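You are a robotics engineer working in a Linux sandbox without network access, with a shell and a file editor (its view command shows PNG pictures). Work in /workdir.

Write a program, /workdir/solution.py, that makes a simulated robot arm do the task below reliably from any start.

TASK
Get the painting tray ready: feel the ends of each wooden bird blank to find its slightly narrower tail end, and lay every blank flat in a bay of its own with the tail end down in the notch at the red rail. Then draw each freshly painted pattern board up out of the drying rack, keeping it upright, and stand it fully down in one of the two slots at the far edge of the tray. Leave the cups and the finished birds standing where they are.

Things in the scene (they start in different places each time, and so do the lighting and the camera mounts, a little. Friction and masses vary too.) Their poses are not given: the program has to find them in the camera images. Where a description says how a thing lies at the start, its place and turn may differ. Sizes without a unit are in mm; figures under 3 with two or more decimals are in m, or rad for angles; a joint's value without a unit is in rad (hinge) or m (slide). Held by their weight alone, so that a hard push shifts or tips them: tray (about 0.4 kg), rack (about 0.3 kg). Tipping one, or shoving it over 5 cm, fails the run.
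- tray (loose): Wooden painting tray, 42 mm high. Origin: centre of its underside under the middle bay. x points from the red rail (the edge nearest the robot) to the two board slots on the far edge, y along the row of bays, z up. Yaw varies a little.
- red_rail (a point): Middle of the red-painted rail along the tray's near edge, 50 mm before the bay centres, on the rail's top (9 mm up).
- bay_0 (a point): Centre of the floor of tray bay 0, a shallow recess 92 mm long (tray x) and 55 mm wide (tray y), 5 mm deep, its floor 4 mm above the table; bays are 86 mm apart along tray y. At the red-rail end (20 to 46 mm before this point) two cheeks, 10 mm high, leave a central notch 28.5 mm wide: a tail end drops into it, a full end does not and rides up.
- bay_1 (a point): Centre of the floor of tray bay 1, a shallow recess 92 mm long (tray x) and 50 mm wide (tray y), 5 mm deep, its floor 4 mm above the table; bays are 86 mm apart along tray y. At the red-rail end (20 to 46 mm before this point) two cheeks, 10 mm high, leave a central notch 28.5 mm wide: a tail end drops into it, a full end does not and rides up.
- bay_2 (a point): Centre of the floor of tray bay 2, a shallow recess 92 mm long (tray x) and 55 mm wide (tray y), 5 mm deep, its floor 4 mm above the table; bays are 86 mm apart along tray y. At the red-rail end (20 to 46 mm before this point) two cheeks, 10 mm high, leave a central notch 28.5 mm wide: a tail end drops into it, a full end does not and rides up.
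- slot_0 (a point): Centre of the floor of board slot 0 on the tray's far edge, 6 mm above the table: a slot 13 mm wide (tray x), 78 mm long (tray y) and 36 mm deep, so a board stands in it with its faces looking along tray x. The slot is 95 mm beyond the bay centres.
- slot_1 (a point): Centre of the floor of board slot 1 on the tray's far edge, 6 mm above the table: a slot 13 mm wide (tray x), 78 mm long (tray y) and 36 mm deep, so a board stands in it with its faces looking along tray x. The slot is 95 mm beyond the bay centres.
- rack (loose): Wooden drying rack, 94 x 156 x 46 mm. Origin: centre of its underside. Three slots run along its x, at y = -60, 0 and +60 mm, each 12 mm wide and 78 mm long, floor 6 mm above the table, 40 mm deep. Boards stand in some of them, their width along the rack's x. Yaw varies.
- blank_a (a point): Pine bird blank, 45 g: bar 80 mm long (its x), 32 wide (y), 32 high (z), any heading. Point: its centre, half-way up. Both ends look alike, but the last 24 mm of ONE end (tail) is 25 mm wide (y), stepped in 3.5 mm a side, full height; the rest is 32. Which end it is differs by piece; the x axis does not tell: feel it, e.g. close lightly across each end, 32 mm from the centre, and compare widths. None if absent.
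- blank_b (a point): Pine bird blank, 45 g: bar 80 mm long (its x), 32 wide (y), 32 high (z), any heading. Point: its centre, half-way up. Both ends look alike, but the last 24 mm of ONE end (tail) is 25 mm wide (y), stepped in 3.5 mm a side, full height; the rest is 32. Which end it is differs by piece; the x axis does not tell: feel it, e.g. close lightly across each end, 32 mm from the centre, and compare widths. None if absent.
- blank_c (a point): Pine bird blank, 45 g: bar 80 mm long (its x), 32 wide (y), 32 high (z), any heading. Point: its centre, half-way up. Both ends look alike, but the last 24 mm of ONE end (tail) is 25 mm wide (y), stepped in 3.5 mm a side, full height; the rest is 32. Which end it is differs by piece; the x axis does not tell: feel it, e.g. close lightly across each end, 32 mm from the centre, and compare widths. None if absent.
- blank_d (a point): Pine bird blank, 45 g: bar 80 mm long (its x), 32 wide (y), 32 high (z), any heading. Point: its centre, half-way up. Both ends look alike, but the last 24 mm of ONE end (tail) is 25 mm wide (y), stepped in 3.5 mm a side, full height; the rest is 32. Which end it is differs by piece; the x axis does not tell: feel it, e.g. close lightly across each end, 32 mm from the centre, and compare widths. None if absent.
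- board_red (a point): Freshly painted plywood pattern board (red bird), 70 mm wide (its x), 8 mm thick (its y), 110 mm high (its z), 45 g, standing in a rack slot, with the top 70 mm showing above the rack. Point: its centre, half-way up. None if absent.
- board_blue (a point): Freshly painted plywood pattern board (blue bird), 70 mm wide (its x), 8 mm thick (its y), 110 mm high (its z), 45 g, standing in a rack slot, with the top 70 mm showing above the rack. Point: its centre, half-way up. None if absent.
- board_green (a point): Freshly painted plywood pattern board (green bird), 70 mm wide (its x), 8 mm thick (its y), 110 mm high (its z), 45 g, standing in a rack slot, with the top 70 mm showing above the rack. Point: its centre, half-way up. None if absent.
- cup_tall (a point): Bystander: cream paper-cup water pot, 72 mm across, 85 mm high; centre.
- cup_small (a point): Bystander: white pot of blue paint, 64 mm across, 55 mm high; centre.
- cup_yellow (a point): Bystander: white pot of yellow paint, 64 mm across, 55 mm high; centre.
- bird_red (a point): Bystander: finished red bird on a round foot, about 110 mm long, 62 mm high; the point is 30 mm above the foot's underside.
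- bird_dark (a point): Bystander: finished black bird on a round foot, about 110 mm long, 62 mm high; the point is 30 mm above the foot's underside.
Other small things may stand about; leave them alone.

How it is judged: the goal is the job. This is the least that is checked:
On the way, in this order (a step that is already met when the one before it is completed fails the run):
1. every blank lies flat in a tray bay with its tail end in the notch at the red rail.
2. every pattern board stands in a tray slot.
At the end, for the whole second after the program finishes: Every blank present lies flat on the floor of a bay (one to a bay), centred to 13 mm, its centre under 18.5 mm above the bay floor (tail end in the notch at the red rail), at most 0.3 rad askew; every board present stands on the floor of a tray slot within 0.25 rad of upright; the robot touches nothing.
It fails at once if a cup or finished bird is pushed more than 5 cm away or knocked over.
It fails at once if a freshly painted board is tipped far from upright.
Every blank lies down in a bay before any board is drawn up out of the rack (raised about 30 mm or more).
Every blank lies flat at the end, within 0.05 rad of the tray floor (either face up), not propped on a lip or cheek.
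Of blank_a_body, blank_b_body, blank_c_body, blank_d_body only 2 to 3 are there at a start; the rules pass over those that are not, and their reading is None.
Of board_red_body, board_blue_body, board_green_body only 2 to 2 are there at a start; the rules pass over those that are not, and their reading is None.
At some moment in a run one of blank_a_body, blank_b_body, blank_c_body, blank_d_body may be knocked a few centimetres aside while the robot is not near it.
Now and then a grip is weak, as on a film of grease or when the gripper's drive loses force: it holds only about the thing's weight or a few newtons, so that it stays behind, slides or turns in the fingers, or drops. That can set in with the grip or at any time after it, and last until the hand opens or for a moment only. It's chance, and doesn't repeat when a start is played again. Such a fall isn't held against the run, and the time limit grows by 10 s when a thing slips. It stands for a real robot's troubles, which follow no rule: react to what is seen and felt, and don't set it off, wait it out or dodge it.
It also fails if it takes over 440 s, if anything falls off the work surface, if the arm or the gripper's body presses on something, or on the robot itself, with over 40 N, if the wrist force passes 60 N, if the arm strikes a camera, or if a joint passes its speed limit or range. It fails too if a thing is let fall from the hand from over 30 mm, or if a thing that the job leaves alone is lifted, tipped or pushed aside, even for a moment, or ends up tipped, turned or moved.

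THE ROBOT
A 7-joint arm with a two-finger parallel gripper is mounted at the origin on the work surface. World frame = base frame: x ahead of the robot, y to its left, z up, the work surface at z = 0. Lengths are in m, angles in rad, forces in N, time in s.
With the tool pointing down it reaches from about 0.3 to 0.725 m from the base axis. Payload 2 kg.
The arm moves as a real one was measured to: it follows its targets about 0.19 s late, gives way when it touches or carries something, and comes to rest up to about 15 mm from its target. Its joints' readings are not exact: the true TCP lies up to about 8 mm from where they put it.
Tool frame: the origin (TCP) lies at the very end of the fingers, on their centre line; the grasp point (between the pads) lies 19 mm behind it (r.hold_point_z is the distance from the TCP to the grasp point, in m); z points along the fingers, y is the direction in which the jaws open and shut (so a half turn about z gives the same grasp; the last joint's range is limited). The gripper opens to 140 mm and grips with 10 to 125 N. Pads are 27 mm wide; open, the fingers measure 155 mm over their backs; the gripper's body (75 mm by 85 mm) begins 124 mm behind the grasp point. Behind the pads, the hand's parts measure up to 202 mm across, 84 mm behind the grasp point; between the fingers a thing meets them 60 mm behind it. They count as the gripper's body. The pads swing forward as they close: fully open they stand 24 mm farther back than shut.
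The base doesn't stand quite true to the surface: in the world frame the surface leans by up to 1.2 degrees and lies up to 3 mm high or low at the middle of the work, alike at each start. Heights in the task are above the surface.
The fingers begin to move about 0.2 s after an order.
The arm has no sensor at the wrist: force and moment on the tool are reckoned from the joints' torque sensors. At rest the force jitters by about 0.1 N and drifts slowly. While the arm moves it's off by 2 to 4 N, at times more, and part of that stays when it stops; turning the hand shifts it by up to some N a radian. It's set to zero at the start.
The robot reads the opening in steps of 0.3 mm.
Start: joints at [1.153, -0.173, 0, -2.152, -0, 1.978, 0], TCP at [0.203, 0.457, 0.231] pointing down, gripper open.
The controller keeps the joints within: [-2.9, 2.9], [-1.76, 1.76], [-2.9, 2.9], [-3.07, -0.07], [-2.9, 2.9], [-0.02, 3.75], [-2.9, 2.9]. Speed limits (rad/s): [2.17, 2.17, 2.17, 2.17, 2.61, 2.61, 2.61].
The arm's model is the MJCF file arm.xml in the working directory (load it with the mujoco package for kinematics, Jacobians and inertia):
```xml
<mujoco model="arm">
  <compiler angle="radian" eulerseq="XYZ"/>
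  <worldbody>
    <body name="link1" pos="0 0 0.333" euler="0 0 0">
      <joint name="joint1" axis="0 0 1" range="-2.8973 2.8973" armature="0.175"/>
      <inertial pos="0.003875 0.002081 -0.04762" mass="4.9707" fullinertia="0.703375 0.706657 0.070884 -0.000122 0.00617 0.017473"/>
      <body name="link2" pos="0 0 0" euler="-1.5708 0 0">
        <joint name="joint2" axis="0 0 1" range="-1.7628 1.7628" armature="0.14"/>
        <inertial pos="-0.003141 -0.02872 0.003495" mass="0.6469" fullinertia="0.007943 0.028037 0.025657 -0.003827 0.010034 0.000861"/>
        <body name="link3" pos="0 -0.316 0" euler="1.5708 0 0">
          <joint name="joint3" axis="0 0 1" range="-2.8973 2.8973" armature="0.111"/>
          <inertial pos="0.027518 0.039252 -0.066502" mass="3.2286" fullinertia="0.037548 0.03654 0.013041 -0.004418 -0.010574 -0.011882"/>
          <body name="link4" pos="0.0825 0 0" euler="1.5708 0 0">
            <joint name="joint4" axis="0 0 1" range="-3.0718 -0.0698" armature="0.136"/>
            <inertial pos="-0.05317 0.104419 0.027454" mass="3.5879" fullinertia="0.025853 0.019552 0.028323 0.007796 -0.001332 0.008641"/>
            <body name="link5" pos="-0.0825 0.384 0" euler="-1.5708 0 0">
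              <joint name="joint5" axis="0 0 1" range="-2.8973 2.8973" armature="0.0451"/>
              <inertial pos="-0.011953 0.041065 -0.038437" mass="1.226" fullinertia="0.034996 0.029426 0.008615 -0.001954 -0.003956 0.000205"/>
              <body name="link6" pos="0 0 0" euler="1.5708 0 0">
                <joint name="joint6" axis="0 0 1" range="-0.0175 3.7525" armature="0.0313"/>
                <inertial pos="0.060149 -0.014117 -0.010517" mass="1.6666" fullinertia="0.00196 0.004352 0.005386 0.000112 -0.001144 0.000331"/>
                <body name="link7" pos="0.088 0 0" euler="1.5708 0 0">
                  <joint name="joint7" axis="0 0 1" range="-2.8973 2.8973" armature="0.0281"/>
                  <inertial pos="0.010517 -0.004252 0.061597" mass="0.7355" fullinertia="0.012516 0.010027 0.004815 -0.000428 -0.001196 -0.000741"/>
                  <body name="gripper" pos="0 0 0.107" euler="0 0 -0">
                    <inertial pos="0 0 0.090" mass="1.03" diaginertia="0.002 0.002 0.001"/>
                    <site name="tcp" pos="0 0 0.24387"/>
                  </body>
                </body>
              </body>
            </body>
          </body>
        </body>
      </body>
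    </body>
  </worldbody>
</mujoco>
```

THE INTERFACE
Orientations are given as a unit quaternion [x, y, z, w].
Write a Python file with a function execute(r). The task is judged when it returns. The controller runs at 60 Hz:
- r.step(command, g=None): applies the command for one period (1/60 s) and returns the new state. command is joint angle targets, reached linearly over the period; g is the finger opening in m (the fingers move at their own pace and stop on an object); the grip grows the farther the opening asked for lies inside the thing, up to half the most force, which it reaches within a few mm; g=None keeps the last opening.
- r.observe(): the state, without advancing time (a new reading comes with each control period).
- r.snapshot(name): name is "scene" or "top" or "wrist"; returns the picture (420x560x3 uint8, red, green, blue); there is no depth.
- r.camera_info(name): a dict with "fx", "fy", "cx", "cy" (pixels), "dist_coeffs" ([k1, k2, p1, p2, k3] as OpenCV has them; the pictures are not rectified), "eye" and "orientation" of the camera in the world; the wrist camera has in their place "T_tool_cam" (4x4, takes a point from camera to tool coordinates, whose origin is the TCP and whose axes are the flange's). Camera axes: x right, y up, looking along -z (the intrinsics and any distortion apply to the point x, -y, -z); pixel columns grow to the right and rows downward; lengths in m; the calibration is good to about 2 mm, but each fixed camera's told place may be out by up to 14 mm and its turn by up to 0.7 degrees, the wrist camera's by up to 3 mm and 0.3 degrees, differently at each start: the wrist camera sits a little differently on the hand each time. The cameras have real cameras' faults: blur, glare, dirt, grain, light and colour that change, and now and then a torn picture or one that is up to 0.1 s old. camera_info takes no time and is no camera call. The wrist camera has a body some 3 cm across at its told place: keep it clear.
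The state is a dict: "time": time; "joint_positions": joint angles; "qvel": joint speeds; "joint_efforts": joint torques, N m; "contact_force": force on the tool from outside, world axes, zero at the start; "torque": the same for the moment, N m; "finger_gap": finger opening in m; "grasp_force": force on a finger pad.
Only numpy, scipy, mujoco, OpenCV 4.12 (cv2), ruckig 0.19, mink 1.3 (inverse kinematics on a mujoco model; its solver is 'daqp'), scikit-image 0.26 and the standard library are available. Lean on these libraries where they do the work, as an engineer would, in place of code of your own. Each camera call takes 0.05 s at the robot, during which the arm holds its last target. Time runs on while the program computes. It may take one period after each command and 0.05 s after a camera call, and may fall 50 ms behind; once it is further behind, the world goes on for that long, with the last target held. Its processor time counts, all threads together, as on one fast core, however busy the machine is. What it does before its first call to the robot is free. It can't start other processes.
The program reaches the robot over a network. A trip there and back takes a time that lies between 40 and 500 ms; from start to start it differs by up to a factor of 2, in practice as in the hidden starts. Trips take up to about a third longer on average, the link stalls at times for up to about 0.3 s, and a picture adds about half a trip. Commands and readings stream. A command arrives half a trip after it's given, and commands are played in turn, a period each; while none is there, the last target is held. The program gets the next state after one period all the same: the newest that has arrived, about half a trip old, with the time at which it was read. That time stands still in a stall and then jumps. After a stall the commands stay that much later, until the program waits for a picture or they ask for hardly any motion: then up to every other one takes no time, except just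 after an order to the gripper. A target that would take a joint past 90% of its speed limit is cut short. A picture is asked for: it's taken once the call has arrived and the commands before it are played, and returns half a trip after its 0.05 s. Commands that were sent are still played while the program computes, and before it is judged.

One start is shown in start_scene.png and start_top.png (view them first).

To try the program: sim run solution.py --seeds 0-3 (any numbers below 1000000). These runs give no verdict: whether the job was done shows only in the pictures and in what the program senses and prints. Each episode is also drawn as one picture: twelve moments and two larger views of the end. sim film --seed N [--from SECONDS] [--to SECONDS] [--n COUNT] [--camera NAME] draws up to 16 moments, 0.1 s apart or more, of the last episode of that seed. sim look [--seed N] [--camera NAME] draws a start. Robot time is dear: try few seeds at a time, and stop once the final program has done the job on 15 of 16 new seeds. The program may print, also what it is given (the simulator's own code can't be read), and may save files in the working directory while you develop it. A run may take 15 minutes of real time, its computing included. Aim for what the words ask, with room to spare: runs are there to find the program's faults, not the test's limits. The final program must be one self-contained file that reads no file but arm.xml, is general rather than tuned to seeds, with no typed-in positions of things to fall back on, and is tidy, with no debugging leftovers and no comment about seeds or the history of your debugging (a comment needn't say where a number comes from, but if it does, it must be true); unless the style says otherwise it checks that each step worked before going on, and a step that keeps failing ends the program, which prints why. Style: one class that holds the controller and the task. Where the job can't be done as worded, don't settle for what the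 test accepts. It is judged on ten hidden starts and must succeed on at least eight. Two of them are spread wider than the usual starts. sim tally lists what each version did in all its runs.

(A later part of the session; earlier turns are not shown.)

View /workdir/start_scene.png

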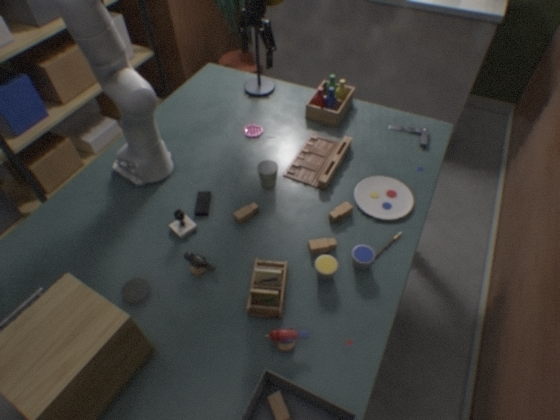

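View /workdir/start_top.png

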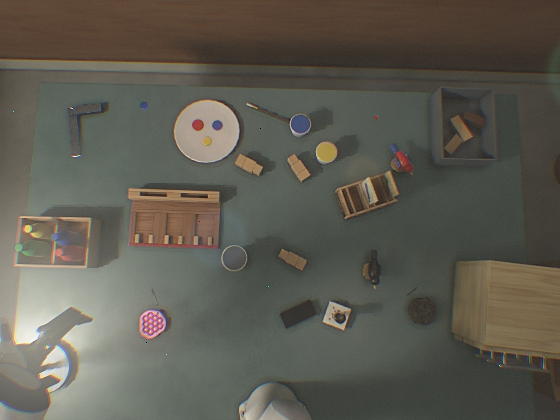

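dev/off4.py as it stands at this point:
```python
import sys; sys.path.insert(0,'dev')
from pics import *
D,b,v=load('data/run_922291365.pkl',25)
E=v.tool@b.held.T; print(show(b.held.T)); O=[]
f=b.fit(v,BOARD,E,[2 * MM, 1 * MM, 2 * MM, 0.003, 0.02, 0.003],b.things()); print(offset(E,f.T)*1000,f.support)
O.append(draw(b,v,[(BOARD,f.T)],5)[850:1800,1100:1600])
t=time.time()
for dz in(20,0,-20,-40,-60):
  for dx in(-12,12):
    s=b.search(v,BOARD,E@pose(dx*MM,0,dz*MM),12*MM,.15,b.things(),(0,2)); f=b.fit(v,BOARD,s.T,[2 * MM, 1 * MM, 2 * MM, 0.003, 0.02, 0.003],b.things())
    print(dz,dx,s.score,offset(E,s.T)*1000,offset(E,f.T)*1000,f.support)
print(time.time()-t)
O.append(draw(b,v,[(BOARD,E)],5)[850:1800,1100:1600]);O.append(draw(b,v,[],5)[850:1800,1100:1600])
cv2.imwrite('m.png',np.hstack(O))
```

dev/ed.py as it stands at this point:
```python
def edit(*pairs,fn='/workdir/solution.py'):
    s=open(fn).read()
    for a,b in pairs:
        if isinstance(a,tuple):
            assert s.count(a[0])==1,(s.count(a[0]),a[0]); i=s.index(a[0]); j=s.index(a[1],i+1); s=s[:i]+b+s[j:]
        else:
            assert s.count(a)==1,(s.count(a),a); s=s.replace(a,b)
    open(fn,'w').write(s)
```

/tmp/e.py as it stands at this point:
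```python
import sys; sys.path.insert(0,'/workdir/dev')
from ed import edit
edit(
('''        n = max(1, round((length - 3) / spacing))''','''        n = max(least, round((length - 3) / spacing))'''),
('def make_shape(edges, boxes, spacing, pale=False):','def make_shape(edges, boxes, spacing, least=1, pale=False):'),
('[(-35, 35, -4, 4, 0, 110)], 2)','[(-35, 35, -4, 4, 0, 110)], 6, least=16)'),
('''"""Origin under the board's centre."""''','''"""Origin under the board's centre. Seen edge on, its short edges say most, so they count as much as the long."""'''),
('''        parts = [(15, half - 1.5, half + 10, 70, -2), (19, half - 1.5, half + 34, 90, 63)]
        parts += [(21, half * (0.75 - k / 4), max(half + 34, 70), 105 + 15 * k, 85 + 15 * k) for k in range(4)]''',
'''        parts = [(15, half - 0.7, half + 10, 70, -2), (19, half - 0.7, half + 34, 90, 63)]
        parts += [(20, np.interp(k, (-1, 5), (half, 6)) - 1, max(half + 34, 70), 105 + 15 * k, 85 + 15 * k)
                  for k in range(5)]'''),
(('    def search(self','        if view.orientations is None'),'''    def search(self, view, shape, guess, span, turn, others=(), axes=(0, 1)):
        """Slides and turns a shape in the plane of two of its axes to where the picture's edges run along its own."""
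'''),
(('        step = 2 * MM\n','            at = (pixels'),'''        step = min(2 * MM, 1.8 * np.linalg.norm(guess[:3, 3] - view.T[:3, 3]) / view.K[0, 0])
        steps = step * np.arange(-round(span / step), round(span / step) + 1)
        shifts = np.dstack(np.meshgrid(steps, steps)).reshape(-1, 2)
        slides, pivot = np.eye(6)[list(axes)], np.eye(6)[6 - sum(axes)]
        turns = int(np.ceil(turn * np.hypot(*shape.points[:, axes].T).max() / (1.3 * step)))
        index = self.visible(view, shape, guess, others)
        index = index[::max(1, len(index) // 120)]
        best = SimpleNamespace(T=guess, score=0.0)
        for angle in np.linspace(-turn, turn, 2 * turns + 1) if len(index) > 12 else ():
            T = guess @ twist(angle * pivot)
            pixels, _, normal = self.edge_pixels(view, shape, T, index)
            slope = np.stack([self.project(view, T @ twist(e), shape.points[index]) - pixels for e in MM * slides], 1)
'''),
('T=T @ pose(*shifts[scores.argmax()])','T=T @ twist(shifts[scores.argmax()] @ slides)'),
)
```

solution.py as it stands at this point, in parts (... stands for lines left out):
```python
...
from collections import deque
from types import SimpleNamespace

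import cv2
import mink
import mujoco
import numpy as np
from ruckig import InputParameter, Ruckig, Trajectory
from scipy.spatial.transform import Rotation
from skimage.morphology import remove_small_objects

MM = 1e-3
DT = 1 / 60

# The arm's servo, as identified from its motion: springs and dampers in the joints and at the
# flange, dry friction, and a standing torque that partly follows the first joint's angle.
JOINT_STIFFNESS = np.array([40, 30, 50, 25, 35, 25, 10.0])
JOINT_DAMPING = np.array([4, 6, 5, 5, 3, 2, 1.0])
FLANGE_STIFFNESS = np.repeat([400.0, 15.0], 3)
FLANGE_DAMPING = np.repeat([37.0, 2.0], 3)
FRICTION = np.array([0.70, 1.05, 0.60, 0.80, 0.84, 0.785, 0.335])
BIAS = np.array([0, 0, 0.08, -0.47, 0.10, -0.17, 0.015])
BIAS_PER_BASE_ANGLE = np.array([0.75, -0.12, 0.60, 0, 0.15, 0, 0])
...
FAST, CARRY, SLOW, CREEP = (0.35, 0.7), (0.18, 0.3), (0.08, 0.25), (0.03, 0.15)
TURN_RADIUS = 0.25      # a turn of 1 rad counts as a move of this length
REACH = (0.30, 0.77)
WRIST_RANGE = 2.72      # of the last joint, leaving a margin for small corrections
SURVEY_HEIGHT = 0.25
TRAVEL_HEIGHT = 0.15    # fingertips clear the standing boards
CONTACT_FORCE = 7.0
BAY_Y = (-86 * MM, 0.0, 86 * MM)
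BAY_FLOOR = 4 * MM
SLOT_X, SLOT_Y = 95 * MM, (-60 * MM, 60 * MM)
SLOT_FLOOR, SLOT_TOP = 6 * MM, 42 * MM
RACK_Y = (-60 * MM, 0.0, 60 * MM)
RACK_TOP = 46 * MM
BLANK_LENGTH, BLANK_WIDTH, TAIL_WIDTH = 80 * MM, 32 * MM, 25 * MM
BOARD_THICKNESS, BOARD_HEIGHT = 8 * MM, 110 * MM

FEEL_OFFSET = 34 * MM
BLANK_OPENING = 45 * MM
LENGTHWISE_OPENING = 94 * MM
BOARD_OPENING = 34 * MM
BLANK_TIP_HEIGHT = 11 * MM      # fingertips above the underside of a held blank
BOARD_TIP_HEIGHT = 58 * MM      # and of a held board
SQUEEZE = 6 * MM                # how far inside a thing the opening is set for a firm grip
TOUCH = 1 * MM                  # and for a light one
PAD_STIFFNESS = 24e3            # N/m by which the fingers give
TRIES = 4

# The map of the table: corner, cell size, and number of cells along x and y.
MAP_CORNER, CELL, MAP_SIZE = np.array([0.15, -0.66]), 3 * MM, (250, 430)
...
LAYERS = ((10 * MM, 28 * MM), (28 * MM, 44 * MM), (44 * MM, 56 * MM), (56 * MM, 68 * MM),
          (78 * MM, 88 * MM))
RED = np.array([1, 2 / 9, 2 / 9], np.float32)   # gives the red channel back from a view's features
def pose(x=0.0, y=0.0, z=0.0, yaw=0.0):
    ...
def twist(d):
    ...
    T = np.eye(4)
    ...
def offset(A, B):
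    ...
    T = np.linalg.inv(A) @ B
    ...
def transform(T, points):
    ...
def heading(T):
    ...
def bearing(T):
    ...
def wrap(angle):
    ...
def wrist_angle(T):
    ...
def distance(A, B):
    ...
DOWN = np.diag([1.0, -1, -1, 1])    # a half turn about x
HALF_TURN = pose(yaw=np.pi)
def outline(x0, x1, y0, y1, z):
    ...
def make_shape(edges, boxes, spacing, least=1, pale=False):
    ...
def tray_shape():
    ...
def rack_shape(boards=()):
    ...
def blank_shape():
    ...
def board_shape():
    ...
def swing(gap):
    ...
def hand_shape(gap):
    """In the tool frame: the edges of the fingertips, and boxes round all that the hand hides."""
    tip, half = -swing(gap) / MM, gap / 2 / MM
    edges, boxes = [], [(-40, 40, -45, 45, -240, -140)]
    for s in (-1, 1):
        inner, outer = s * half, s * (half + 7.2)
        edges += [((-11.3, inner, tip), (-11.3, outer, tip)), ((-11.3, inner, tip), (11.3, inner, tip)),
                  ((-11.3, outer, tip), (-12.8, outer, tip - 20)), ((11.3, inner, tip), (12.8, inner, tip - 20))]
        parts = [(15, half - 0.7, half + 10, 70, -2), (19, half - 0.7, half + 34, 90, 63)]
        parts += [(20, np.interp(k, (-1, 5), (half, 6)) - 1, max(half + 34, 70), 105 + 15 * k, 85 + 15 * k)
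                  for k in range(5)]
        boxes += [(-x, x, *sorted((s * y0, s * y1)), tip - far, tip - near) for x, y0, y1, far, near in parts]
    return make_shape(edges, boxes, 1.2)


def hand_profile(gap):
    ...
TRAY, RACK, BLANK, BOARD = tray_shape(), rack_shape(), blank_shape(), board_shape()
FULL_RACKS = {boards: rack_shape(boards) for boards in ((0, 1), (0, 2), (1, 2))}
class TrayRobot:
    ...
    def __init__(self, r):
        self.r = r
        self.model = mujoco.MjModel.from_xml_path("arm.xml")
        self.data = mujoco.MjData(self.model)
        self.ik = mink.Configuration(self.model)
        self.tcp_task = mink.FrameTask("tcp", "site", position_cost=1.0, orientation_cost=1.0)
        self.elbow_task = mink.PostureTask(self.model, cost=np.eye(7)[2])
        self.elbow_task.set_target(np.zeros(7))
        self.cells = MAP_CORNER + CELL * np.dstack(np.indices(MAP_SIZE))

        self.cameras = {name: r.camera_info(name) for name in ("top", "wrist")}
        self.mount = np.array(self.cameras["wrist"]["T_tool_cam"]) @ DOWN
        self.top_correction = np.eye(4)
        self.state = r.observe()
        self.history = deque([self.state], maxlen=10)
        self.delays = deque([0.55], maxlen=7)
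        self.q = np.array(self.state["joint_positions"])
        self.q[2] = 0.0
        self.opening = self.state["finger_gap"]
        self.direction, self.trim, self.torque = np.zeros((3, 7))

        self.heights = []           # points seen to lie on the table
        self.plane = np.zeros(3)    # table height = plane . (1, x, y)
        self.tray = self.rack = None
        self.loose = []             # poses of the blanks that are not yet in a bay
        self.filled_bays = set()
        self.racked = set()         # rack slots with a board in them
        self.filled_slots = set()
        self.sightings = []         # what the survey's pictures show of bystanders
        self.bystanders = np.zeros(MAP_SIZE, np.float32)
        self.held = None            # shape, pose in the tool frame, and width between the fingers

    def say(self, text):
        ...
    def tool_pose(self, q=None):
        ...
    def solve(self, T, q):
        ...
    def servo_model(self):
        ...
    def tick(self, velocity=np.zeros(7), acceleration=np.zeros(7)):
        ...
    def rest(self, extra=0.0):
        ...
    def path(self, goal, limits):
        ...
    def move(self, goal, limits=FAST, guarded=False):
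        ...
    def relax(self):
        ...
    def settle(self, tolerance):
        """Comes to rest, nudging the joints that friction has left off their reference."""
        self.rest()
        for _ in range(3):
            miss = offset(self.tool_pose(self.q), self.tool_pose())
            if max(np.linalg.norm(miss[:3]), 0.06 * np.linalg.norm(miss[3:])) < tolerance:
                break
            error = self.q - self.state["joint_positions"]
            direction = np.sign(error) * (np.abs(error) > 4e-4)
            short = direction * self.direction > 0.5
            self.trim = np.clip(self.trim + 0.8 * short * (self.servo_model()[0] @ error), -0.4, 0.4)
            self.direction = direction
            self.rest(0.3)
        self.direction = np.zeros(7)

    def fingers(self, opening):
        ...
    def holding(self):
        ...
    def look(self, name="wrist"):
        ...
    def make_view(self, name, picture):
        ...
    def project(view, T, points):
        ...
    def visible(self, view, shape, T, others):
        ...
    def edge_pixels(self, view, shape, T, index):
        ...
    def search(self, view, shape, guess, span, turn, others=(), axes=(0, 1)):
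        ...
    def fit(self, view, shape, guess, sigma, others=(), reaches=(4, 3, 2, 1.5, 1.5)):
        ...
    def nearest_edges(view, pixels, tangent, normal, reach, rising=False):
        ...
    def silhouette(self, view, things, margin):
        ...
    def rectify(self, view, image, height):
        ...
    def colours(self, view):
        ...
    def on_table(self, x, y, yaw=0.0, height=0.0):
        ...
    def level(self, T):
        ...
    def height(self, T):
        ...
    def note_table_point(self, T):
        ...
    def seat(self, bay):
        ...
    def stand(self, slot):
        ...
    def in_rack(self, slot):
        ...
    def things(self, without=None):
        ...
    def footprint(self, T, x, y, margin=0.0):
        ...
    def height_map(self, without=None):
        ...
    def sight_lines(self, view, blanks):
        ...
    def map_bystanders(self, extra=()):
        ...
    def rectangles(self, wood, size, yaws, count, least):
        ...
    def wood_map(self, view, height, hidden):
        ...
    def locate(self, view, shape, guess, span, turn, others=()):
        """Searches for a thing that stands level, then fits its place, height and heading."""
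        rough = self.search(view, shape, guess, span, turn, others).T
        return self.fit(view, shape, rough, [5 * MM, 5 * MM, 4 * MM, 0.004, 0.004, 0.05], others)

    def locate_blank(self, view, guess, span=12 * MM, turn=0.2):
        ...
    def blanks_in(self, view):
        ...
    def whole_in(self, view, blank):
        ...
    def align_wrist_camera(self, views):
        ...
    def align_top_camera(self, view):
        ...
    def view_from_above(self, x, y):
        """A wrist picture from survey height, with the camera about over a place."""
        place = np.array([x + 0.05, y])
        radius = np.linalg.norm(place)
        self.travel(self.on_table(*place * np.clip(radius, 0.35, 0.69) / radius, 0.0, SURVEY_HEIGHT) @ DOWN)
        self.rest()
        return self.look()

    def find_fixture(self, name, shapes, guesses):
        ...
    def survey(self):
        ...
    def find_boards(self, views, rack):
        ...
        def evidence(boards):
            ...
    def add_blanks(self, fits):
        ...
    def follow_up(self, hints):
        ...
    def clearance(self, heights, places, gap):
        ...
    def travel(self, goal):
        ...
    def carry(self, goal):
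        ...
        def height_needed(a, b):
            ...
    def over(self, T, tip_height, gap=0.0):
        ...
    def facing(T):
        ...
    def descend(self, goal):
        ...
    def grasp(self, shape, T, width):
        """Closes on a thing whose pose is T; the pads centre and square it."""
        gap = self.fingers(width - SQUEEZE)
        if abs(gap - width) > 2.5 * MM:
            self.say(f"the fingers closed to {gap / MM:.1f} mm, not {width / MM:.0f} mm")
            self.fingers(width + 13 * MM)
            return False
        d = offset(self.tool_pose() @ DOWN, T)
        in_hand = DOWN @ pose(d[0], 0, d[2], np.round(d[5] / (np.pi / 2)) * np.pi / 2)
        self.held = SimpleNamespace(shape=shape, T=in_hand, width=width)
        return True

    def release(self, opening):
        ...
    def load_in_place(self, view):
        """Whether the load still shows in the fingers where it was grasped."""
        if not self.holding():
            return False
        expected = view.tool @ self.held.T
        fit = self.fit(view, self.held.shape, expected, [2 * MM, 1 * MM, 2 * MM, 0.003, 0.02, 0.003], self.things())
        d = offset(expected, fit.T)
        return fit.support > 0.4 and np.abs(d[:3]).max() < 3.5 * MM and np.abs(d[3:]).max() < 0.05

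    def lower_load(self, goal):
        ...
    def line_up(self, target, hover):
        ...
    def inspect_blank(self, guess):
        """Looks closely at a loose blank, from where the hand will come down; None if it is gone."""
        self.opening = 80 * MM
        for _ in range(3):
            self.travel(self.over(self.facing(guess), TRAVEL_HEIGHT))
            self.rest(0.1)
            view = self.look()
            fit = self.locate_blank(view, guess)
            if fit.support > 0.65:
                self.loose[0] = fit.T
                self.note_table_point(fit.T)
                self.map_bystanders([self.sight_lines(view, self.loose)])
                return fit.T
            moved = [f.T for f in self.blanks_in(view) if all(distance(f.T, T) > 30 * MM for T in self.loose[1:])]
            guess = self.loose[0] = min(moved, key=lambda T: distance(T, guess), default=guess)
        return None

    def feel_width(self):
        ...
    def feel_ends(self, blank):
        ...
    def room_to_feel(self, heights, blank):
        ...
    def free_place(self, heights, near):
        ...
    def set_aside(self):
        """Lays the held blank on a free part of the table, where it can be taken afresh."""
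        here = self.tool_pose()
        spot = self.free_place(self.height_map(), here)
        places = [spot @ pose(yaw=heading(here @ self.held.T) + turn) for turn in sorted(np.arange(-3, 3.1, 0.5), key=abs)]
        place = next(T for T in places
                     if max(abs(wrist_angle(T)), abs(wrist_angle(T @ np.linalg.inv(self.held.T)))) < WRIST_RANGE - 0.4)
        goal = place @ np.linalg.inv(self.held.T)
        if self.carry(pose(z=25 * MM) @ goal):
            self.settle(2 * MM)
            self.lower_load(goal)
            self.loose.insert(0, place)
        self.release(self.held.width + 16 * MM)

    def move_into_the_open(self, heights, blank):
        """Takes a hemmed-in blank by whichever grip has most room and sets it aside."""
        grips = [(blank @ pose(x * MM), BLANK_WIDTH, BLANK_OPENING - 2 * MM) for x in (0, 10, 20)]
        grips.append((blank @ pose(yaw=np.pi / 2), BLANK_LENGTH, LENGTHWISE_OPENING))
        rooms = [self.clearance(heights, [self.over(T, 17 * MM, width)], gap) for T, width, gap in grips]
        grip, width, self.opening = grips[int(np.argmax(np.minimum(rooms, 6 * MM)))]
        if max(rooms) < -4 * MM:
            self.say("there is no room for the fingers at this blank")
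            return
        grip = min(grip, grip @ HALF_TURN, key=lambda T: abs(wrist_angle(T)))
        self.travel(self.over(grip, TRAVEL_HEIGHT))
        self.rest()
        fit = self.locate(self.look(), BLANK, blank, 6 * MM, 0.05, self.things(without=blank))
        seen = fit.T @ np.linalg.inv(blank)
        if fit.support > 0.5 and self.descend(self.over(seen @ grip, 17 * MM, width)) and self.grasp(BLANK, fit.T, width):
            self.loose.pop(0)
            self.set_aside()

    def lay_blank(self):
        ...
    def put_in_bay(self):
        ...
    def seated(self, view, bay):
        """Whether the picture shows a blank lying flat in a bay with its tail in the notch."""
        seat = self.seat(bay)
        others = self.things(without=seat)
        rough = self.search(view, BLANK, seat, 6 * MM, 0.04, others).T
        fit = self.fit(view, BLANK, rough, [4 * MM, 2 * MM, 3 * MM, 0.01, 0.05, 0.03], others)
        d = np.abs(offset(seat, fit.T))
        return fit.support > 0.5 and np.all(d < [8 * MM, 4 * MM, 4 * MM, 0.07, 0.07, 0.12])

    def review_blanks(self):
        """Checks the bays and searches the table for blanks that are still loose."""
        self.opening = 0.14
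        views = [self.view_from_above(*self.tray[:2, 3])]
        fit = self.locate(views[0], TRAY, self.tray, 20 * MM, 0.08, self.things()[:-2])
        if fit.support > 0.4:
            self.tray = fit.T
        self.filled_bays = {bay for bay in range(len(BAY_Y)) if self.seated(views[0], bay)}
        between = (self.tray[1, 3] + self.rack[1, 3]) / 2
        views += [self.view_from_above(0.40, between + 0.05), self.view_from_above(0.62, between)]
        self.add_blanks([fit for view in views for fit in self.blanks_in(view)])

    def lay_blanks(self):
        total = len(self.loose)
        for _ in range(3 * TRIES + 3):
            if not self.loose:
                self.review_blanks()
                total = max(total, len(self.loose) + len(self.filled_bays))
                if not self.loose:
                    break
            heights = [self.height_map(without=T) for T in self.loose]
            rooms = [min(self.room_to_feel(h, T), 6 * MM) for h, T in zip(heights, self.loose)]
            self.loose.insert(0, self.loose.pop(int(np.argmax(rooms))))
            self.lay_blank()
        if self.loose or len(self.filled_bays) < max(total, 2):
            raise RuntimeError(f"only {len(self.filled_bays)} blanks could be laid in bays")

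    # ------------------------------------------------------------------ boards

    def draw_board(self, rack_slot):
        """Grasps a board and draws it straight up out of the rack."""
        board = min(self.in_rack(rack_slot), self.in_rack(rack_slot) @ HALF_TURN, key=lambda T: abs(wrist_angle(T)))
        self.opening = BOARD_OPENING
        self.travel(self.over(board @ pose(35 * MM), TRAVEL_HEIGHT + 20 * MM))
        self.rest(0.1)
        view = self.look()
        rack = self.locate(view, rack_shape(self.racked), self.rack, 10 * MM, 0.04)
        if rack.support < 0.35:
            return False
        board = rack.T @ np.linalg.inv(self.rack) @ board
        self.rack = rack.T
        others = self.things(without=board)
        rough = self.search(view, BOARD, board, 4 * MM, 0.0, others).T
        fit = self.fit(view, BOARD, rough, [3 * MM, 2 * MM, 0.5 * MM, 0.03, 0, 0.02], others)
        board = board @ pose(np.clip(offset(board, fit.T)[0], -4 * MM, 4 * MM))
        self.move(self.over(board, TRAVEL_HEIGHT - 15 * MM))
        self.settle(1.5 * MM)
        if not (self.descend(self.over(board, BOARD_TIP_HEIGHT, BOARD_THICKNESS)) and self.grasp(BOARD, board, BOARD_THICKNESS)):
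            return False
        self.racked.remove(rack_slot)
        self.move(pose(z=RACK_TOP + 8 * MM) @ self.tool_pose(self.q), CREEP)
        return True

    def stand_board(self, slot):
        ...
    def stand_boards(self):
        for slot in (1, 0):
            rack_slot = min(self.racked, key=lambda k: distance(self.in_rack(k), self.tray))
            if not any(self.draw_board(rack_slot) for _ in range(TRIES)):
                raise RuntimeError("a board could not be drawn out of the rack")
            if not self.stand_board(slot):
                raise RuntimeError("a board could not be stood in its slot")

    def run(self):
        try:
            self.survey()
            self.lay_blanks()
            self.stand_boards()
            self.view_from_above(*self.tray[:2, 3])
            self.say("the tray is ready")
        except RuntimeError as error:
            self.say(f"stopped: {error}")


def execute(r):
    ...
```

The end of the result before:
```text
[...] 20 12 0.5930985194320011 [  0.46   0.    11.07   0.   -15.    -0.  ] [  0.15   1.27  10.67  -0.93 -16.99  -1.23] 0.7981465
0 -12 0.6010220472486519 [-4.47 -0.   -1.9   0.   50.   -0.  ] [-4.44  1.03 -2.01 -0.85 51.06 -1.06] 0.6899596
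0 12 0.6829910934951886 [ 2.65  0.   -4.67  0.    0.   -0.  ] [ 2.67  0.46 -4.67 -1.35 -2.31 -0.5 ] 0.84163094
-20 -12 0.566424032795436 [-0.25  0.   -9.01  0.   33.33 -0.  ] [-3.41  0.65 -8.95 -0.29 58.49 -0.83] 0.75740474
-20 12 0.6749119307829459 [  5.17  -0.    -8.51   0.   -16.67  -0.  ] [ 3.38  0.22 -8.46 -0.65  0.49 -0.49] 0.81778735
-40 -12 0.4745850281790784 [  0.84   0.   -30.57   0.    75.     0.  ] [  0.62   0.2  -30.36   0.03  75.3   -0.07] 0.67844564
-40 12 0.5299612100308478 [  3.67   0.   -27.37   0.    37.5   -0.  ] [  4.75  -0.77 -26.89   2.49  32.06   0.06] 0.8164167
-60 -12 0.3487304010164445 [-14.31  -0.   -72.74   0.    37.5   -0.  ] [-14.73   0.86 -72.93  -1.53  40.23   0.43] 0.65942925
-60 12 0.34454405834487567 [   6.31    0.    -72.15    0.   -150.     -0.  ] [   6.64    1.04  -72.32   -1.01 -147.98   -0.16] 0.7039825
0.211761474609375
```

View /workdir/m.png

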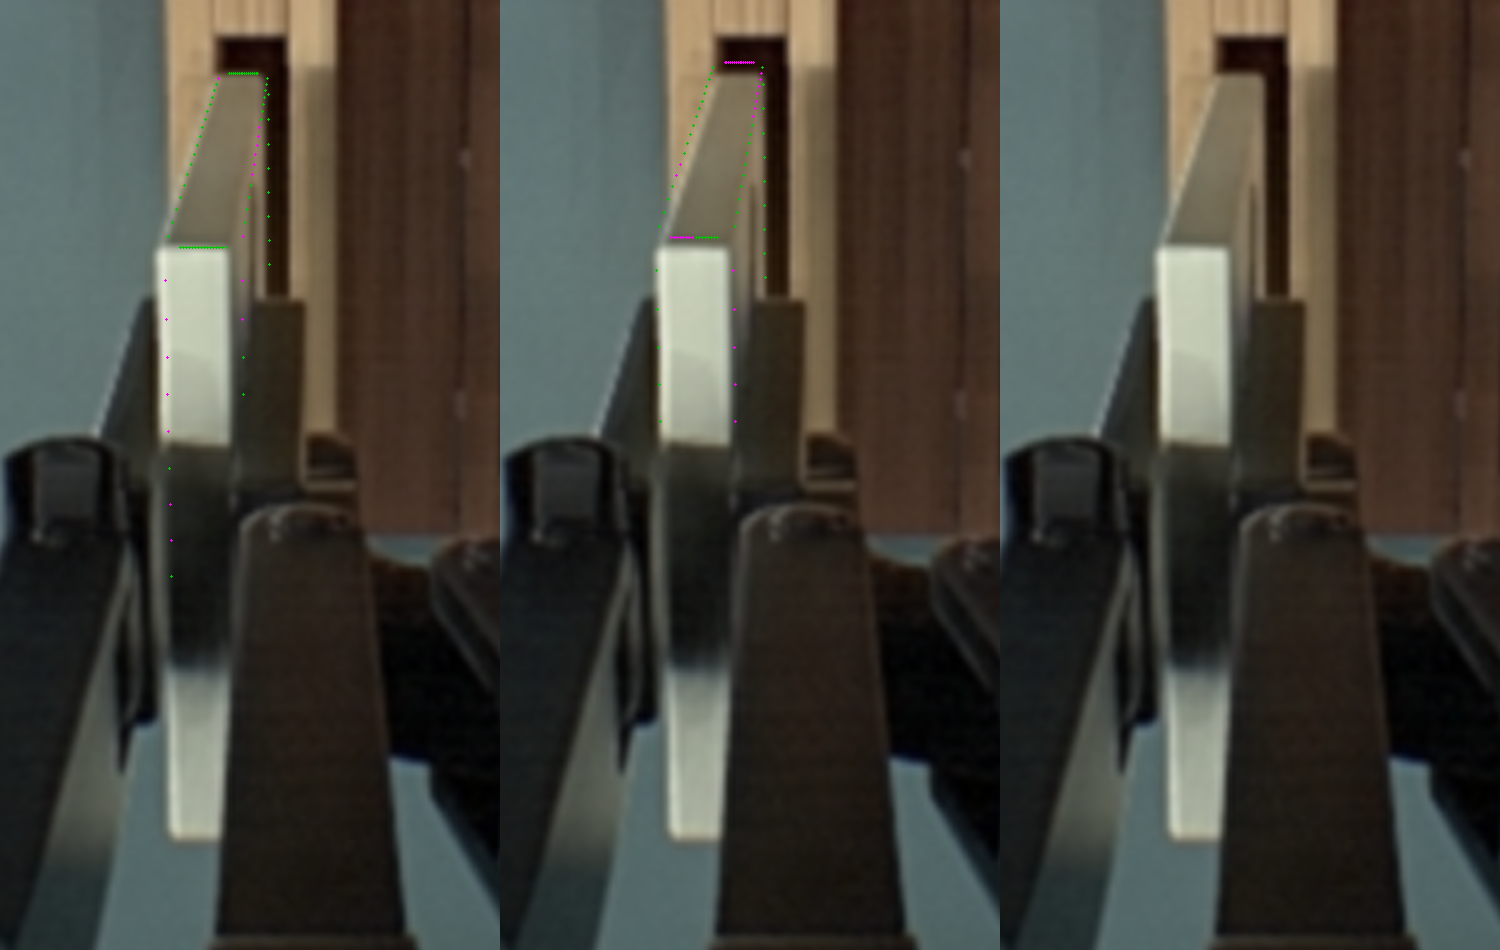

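```bash
cd /workdir; sed -i 's/edges, boxes = \[\], \[(-40, 40, -45, 45, -240, -140)\]/edges, boxes = [], [(-12, 40, -45, 45, -240, -143)]/' solution.py; sed -i 's/2 \* MM, 1 \* MM, 2 \* MM, 0.003, 0.02, 0.003/3*MM,0,3*MM,0,.03,0/' dev/off4.py; python dev/off4.py; grep -n "def \|# ----" solution.py | sed -n '60,100p'
```

```text
[ -0.45   0.    58.55   0.     0.   180.  ]
[ 2.03  0.   -0.66  0.   -6.65 -0.  ] 0.7169865
20 -12 0.5749376540204442 [ -0.46   0.     8.8    0.   -15.    -0.  ] [  1.38   0.     3.29  -0.   -10.47  -0.  ] 0.8046767
20 12 0.589955662192493 [  0.48   0.     9.61   0.   -15.    -0.  ] [  1.32   0.     3.58  -0.   -10.71  -0.  ] 0.7935661
0 -12 0.5955706970375464 [-4.47 -0.   -1.9   0.   50.   -0.  ] [-4.34  0.   -2.71  0.   51.27 -0.  ] 0.6774079
0 12 0.6769033555052014 [ 2.65  0.   -4.67  0.    0.   -0.  ] [ 2.87  0.   -5.58  0.   -1.91 -0.  ] 0.8496067
-20 -12 0.55617436083646 [-0.25  0.   -9.01  0.   33.33 -0.  ] [ 4.04  0.   -9.51  0.   -2.37 -0.  ] 0.71875
-20 12 0.655009421353428 [  5.17  -0.    -8.51   0.   -16.67  -0.  ] [  5.34  -0.    -7.18   0.   -18.9   -0.  ] 0.6130981
-40 -12 0.4745850281790784 [  0.84   0.   -30.57   0.    75.     0.  ] [  1.03   0.   -30.42  -0.    71.93  -0.  ] 0.6668566
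-40 12 0.48405395541385077 [  0.25   0.   -32.06   0.    75.     0.  ] [  0.8    0.   -31.94  -0.    77.36  -0.  ] 0.6474601
-60 -12 0.3487304010164445 [-14.31  -0.   -72.74   0.    37.5   -0.  ] [-13.98   0.   -73.52  -0.    34.43  -0.  ] 0.53452903
-60 12 0.34454405834487567 [   6.31    0.    -72.15    0.   -150.     -0.  ] [   6.68    0.    -72.76   -0.   -148.05   -0.  ] 0.5614534
0.24126100540161133
629:    def locate(self, view, shape, guess, span, turn, others=()):
634:    def locate_blank(self, view, guess, span=12 * MM, turn=0.2):
640:    def blanks_in(self, view):
649:    def whole_in(self, view, blank):
654:    def align_wrist_camera(self, views):
664:    def align_top_camera(self, view):
682:    def view_from_above(self, x, y):
690:    def find_fixture(self, name, shapes, guesses):
699:    def survey(self):
729:    def find_boards(self, views, rack):
734:        def evidence(boards):
740:    def add_blanks(self, fits):
745:    def follow_up(self, hints):
751:    # ------------------------------------------------------------------ keeping clear
753:    def clearance(self, heights, places, gap):
764:    def travel(self, goal):
771:    def carry(self, goal):
778:        def height_needed(a, b):
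795:    # ------------------------------------------------------------------ handling
797:    def over(self, T, tip_height, gap=0.0):
802:    def facing(T):
806:    def descend(self, goal):
821:    def grasp(self, shape, T, width):
833:    def release(self, opening):
837:    def load_in_place(self, view):
846:    def lower_load(self, goal):
853:    def line_up(self, target, hover):
882:    # ------------------------------------------------------------------ blanks
884:    def inspect_blank(self, guess):
901:    def feel_width(self):
910:    def feel_ends(self, blank):
925:    def room_to_feel(self, heights, blank):
929:    def free_place(self, heights, near):
938:    def set_aside(self):
952:    def move_into_the_open(self, heights, blank):
970:    def lay_blank(self):
994:    def put_in_bay(self):
1024:    def seated(self, view, bay):
1033:    def review_blanks(self):
1045:    def lay_blanks(self):
1060:    # ------------------------------------------------------------------ boards
```

```bash
cd /workdir; cat > /tmp/e.py <<'E'
import sys; sys.path.insert(0,'/workdir/dev')
from ed import edit
edit(
('BLANK_TIP_HEIGHT = 11 * MM ','BLANK_TIP_HEIGHT = 15 * MM '),
('BOARD_TIP_HEIGHT = 58 * MM ','BOARD_TIP_HEIGHT = 49 * MM '),
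('TRIES = 4\n','HEADROOM = 13 * MM              # under a load that is being carried\nTRIES = 4\n'),
('''    def locate(self, view, shape, guess, span, turn, others=()):''','''    def locate(self, view, shape, guess, span, turn, others=(), tilt=0.004):'''),
('[5 * MM, 5 * MM, 4 * MM, 0.004, 0.004, 0.05]','[5 * MM, 5 * MM, 4 * MM, tilt, tilt, 0.05]'),
('''        self.travel(self.on_table(*place * np.clip(radius, 0.35, 0.69) / radius, 0.0, SURVEY_HEIGHT) @ DOWN)''',
 '''        self.travel(self.on_table(*place * np.clip(radius, 0.35, 0.69) / radius, 0.0, SURVEY_HEIGHT) @ DOWN, WIDE_OPEN)'''),
('FEEL_OFFSET = 34 * MM\n','FEEL_OFFSET = 34 * MM\nWIDE_OPEN = 140 * MM\n'),
(('    def travel(self','    # ------------------------------------------------------------------ handling'),'''    def travel(self, goal, opening):
        """Takes the empty hand to a pose, crossing the table above everything on it."""
        here = self.tool_pose(self.q)
        if self.height(here) < TRAVEL_HEIGHT - 5 * MM:
            self.move(pose(z=TRAVEL_HEIGHT - self.height(here)) @ here)
        self.opening = opening
        self.move(goal)

    def route(self, start, end):
        """Points along the best of a few ways between two places, and the tool height that each needs."""
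        heights = self.height_map()
        heights[self.bystanders > 0] += 30 * MM
        for T in self.loose:    # they may have been knocked since they were seen
            near = np.linalg.norm(self.cells - T[:2, 3], axis=2) < 0.09
            heights[near] = np.maximum(heights[near], BLANK_WIDTH)
        load = transform(self.held.T, self.held.shape.points)
        rings = [(-load[:, 2].max(), np.hypot(*load[:, :2].T).max())]
        rings += [(level, np.hypot(x, y)) for level, x, y in hand_profile(self.held.width)]
        needed = np.zeros(MAP_SIZE, np.float32)
        for level, size in rings:
            disc = cv2.getStructuringElement(cv2.MORPH_ELLIPSE, (2 * round((size + 9 * MM) / CELL) + 1,) * 2)
            needed = np.maximum(needed, cv2.dilate(heights, disc) - level + HEADROOM)

        side = np.array([start[1] - end[1], end[0] - start[0]]) / (np.linalg.norm(end - start) + 1e-9)
        vias = [start + u * (end - start) + s * side for u in (0.3, 0.5, 0.7) for s in np.arange(-0.2, 0.21, 0.05)]
        options = []
        for corners in [[start, end]] + [[start, via, end] for via in vias if 0.35 < np.linalg.norm(via) < 0.7]:
            legs = [np.linspace(a, b, 2 + int(np.linalg.norm(b - a) / 0.01)) for a, b in zip(corners, corners[1:])]
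            points = np.vstack([legs[0][:1]] + [leg[1:] for leg in legs])
            needs = needed[tuple(np.clip(((points - MAP_CORNER) / CELL).round().astype(int), 0, np.array(MAP_SIZE) - 1).T)]
            cost = needs.max() + needs.mean() + 0.0006 * len(points) + 0.006 * len(legs)
            options.append(SimpleNamespace(cost=cost, points=points, needs=needs, corner=len(legs[0]) - 1))
        return min(options, key=lambda option: option.cost)

    def carry(self, goal):
        """Takes the load to a pose, never higher than the way needs, so that a slip has little way to fall.

        The load is looked at after lifting and before climbing again. Returns False if it has slipped.
        """
        here = self.tool_pose(self.q)
        way = self.route(here[:2, 3], goal[:2, 3])
        needs, last = way.needs, len(way.needs) - 1
        valley, _ = label(needs < min(needs.max() - 25 * MM, needs.min() + 5 * MM))
        low = np.flatnonzero(valley == np.argmax(np.bincount(valley, valley > 0))) if valley.any() else []
        cuts = sorted({0, last, *((low[0], low[-1]) if len(low) > 8 else ())})
        for a, b in zip(cuts, cuts[1:]):
            now = self.tool_pose(self.q)
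            z = max(needs[a:b + 1].max(), self.height(goal) if b == last else 0.0)
            climb = z - self.height(now)
            if a > 0 and climb > 0 and not self.load_stays():
                return False
            if not self.move(pose(z=climb) @ now, SLOW) or (a == 0 and not self.load_stays()):
                return False
            for i in sorted({b, way.corner} & set(range(a + 1, b + 1))):
                yaw = heading(goal if i == last else here)
                if not self.move(self.on_table(*way.points[i], yaw, z) @ DOWN, CARRY):
                    return False
        return self.move(goal, SLOW)

'''),
('import Rotation\n','import Rotation\n'),
('from scipy.spatial','from scipy.ndimage import label\nfrom scipy.spatial'),
(('    def load_in_place','    # ------------------------------------------------------------------ blanks'),'''    def track_board(self, view, expected):
        """Where a board between the fingers is; it may have slid down or turned from where it is expected."""
        others = self.things(without=expected)
        near = self.search(view, BOARD, expected, 5 * MM, 0.02, others, axes=(0, 2))
        far = max((self.search(view, BOARD, expected @ pose(z=z * MM), 12 * MM, 0.25, others, axes=(0, 2))
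                   for z in (-12, -32, -52)), key=lambda found: found.score)
        rough = far.T if far.score > near.score + 0.04 else near.T
        return self.fit(view, BOARD, rough, [3 * MM, 0.2 * MM, 2 * MM, 0, 0.01, 0], others)

    def load_in_place(self, view):
        """Whether the load still shows in the fingers about where it was grasped."""
        if not self.holding():
            return False
        expected = view.tool @ self.held.T
        if self.held.shape is BOARD:
            fit = self.track_board(view, expected)
        else:
            fit = self.fit(view, BLANK, expected, [2 * MM, 1 * MM, 2 * MM, 0.003, 0.02, 0.003], self.things())
        self.held.seen = fit.T
        return fit.support > 0.4 and np.all(np.abs(offset(expected, fit.T)) < [4 * MM, 3 * MM, 7 * MM, 0.1, 0.04, 0.1])

    def load_stays(self):
        """Stops to look at the load; a second picture settles a doubt."""
        self.rest()
        return any(self.load_in_place(self.look()) for _ in range(2))

    def lower_load(self, goal):
        """Lowers the load until it bears on something, and returns how far above the goal it stopped."""
        if self.move(pose(z=-7 * MM) @ goal, CREEP, guarded=True):
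            self.rest(0.1)
            self.relax()
        return self.tool_pose()[2, 3] - goal[2, 3]

    def line_up(self, target, hover):
        """Brings the load exactly over its place in the tray; target() gives that from the tray's pose.

        Returns the tool pose that puts the load there, or None if the load has slipped.
        """
        goal = None
        for _ in range(TRIES):
            self.settle(0.6 * MM)
            view = self.look()
            if not (self.load_in_place(view) or self.load_stays()):
                return None
            others = self.things()[:-2] + [(self.held.shape, view.tool @ self.held.T)]
            fit = self.locate(view, TRAY, self.tray, 10 * MM, 0.03, others, tilt=0.01)
            if fit.support < 0.45:
                continue
            self.tray = fit.T
            above = self.level(target() @ pose(z=hover)) @ np.linalg.inv(self.held.T)
            goal = pose(z=-hover) @ above
            if np.all(np.abs(offset(above, view.tool)[[0, 1, 5]]) < [1.2 * MM, 0.7 * MM, 0.012]):
                return goal
            self.move(above, SLOW)
        if goal is None:
            raise RuntimeError("the tray cannot be made out from above its place")
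        self.settle(0.6 * MM)
        return goal

'''),
('SimpleNamespace(shape=shape, T=in_hand, width=width)','SimpleNamespace(shape=shape, T=in_hand, width=width, seen=T)'),
('# shape, pose in the tool frame, and width between the fingers','# shape, pose in the tool frame, width, and where it was last seen'),
('''        self.opening = 80 * MM
        for _ in range(3):
            self.travel(self.over(self.facing(guess), TRAVEL_HEIGHT))''','''        for _ in range(3):
            self.travel(self.over(self.facing(guess), TRAVEL_HEIGHT), 80 * MM)'''),
('grip, width, self.opening = grips','grip, width, opening = grips'),
('self.travel(self.over(grip, TRAVEL_HEIGHT))','self.travel(self.over(grip, TRAVEL_HEIGHT), opening)'),
('''        self.opening = 0.14
''',''),
(('        if self.carry(pose(z=25 * MM) @ goal):','    def move_into'),'''        self.carry(pose(z=HEADROOM) @ goal)
        if self.holding():
            here = self.tool_pose(self.q)
            self.lower_load(pose(z=self.height(goal) - self.height(here)) @ here)
            self.loose.insert(0, self.on_table(*(here @ self.held.T)[:2, 3], heading(here @ self.held.T)))
        self.release(self.held.width + 10 * MM)

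'''),
("np.all(d < [8 * MM, 4 * MM, 4 * MM, 0.07, 0.07, 0.12])","np.all(d < [8 * MM, 4 * MM, 4.5 * MM, 0.07, 0.06, 0.12])"),
("offset(seat, fit.T))\n        return fit.support > 0.5","offset(seat @ pose(z=-2 * MM), fit.T))\n        return fit.support > 0.6"),
(('    def draw_board','    def run(self'),'''    def grip_board(self, board):
        """With the open fingers either side of a standing board: centres them on its width and closes."""
        for _ in range(3):
            view = self.look()
            upright = view.tool @ DOWN @ pose(*offset(view.tool @ DOWN, board)[:3])
            others = self.things(without=board)
            rough = max((self.search(view, BOARD, upright @ pose(y=y * MM), 9 * MM, 0.0, others, axes=(0, 2))
                         for y in (-3, -1.5, 0, 1.5, 3)), key=lambda found: found.score)
            board = self.fit(view, BOARD, rough.T, [3 * MM, 2 * MM, 2 * MM, 0.02, 0, 0.01], others).T
            miss = offset(view.tool @ DOWN, board)
            if abs(miss[0]) < 4 * MM:
                break
            self.move(self.tool_pose(self.q) @ pose(miss[0]), SLOW)
            self.settle(0.8 * MM)
        return self.grasp(BOARD, board, BOARD_THICKNESS)

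    def take_board(self, rack_slot):
        """Grasps the board that stands in a rack slot."""
        turn = min(np.eye(4), HALF_TURN, key=lambda T: abs(wrist_angle(self.in_rack(rack_slot) @ T)))
        self.travel(self.over(self.in_rack(rack_slot) @ turn @ pose(20 * MM), TRAVEL_HEIGHT), BOARD_OPENING)
        self.rest(0.1)
        fit = self.locate(self.look(), rack_shape(self.racked), self.rack, 10 * MM, 0.04)
        if fit.support < 0.45:
            return False
        self.rack = fit.T
        board = self.in_rack(rack_slot) @ turn
        self.move(self.over(board, TRAVEL_HEIGHT - 15 * MM))
        if self.descend(self.over(board, BOARD_TIP_HEIGHT, BOARD_THICKNESS)) and self.grip_board(board):
            self.racked.remove(rack_slot)
            return True
        return False

    def regrip_board(self):
        """Stands a board that has slid in the fingers on what is under it, and takes it again at full depth."""
        self.say("the board has slid in the fingers; taking it again")
        seen, here = self.held.seen, self.tool_pose(self.q)
        under = self.height_map()[self.footprint(seen, (-33 * MM, 33 * MM), (-2 * MM, 2 * MM))].max()
        board = self.on_table(*seen[:2, 3], heading(here), max(0.0, min(under, self.height(seen))))
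        deep = pose(z=self.height(board) + BOARD_TIP_HEIGHT - self.height(here)) @ here
        self.lower_load(pose(z=4 * MM) @ deep)
        self.release(20 * MM)
        self.move(deep, CREEP, guarded=True)
        self.settle(1.0 * MM)
        return self.grip_board(board)

    def insert_board(self, slot):
        """Takes the held board to a tray slot and lowers it to the floor. Returns whether it is in."""
        hover = SLOT_TOP - SLOT_FLOOR + HEADROOM
        if not self.carry(pose(z=hover) @ self.level(self.stand(slot)) @ np.linalg.inv(self.held.T)):
            return False
        for shift in (0.0, 0.0, 3 * MM, -3 * MM):
            goal = self.line_up(lambda: self.stand(slot) @ pose(shift), hover)
            if goal is None:
                return False
            short = self.lower_load(goal)
            if short < (SLOT_TOP - SLOT_FLOOR) / 2:
                self.release(20 * MM)
                return True
            self.say(f"the board stopped {short / MM:.0f} mm above the slot's floor")
            self.move(pose(z=hover) @ goal, SLOW)
        return False

    def board_stands(self, slot):
        """Looks from above whether a board stands fully down in a tray slot."""
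        self.travel(self.over(self.stand(slot), TRAVEL_HEIGHT), 80 * MM)
        self.rest(0.1)
        for _ in range(2):
            view, others = self.look(), self.things(without=self.stand(slot))
            rough = self.search(view, BOARD, self.stand(slot), 8 * MM, 0.0, others)
            fit = self.fit(view, BOARD, rough.T, [3 * MM, 3 * MM, 4 * MM, 0.05, 0.01, 0.03], others)
            if fit.support > 0.45 and abs(offset(self.stand(slot), fit.T)[2]) < 10 * MM:
                return True
        return False

    def move_board(self, rack_slot, slot):
        for _ in range(2 * TRIES):
            if self.held is None and not self.take_board(rack_slot):
                continue
            placed = self.insert_board(slot)
            if not placed and self.holding() and self.regrip_board():
                continue
            self.held = None
            if distance(self.tool_pose(), self.in_rack(rack_slot)) < 15 * MM:
                self.say("the board has stayed behind in the rack")
                self.racked.add(rack_slot)
            elif self.board_stands(slot):
                self.filled_slots.add(slot)
                self.say(f"stood a board in slot {slot}")
                return
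            else:
                raise RuntimeError(f"the board does not stand in slot {slot} and is no longer in the fingers")
        raise RuntimeError(f"a board could not be moved to slot {slot}")

    def stand_boards(self):
        """Takes the board nearer to the tray first, so that none is carried over the other."""
        for slot in (1, 0):
            self.move_board(min(self.racked, key=lambda k: distance(self.in_rack(k), self.tray)), slot)

'''),
('''            self.view_from_above(*self.tray[:2, 3])
            self.say("the tray''','''            self.lay_blanks()
            self.say("the tray'''),
('''        total = len(self.loose)
''','''        """Lays all loose blanks in bays, and looks again until none is left."""
        total = len(self.loose) + len(self.filled_bays)
'''),
)
E
python /tmp/e.py; wc -l solution.py; time sim run dev/rec.py --seeds 11
```

```text
1217 solution.py
seed 11: ran (225.87 s, 7.31 s of it while the program computed)
  peaks (forces smoothed over 0.04 s; joint_speed as a share of its limit): {'wrist_N': 8.18, 'joint_speed': 0.54}
  printed:
      11.6 s  found the tray, the rack with boards in slots [1, 2], and 3 blanks
      29.7 s  the ends feel 24.9 and 32.1 mm wide
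      46.8 s  laid a blank in bay 2
      66.7 s  the ends feel 32.0 and 24.9 mm wide
      92.3 s  laid a blank in bay 1
     111.6 s  the ends feel 24.9 and 32.0 mm wide
     135.3 s  laid a blank in bay 0
     178.1 s  stood a board in slot 1
     215.4 s  stood a board in slot 0
     223.7 s  the tray is ready
    data/run_922343777.pkl
seed 11 drawn, picture: /workdir/pics/film_7_11.png
1 run

real	4m55.266s
user	0m0.020s
sys	0m0.011s
```

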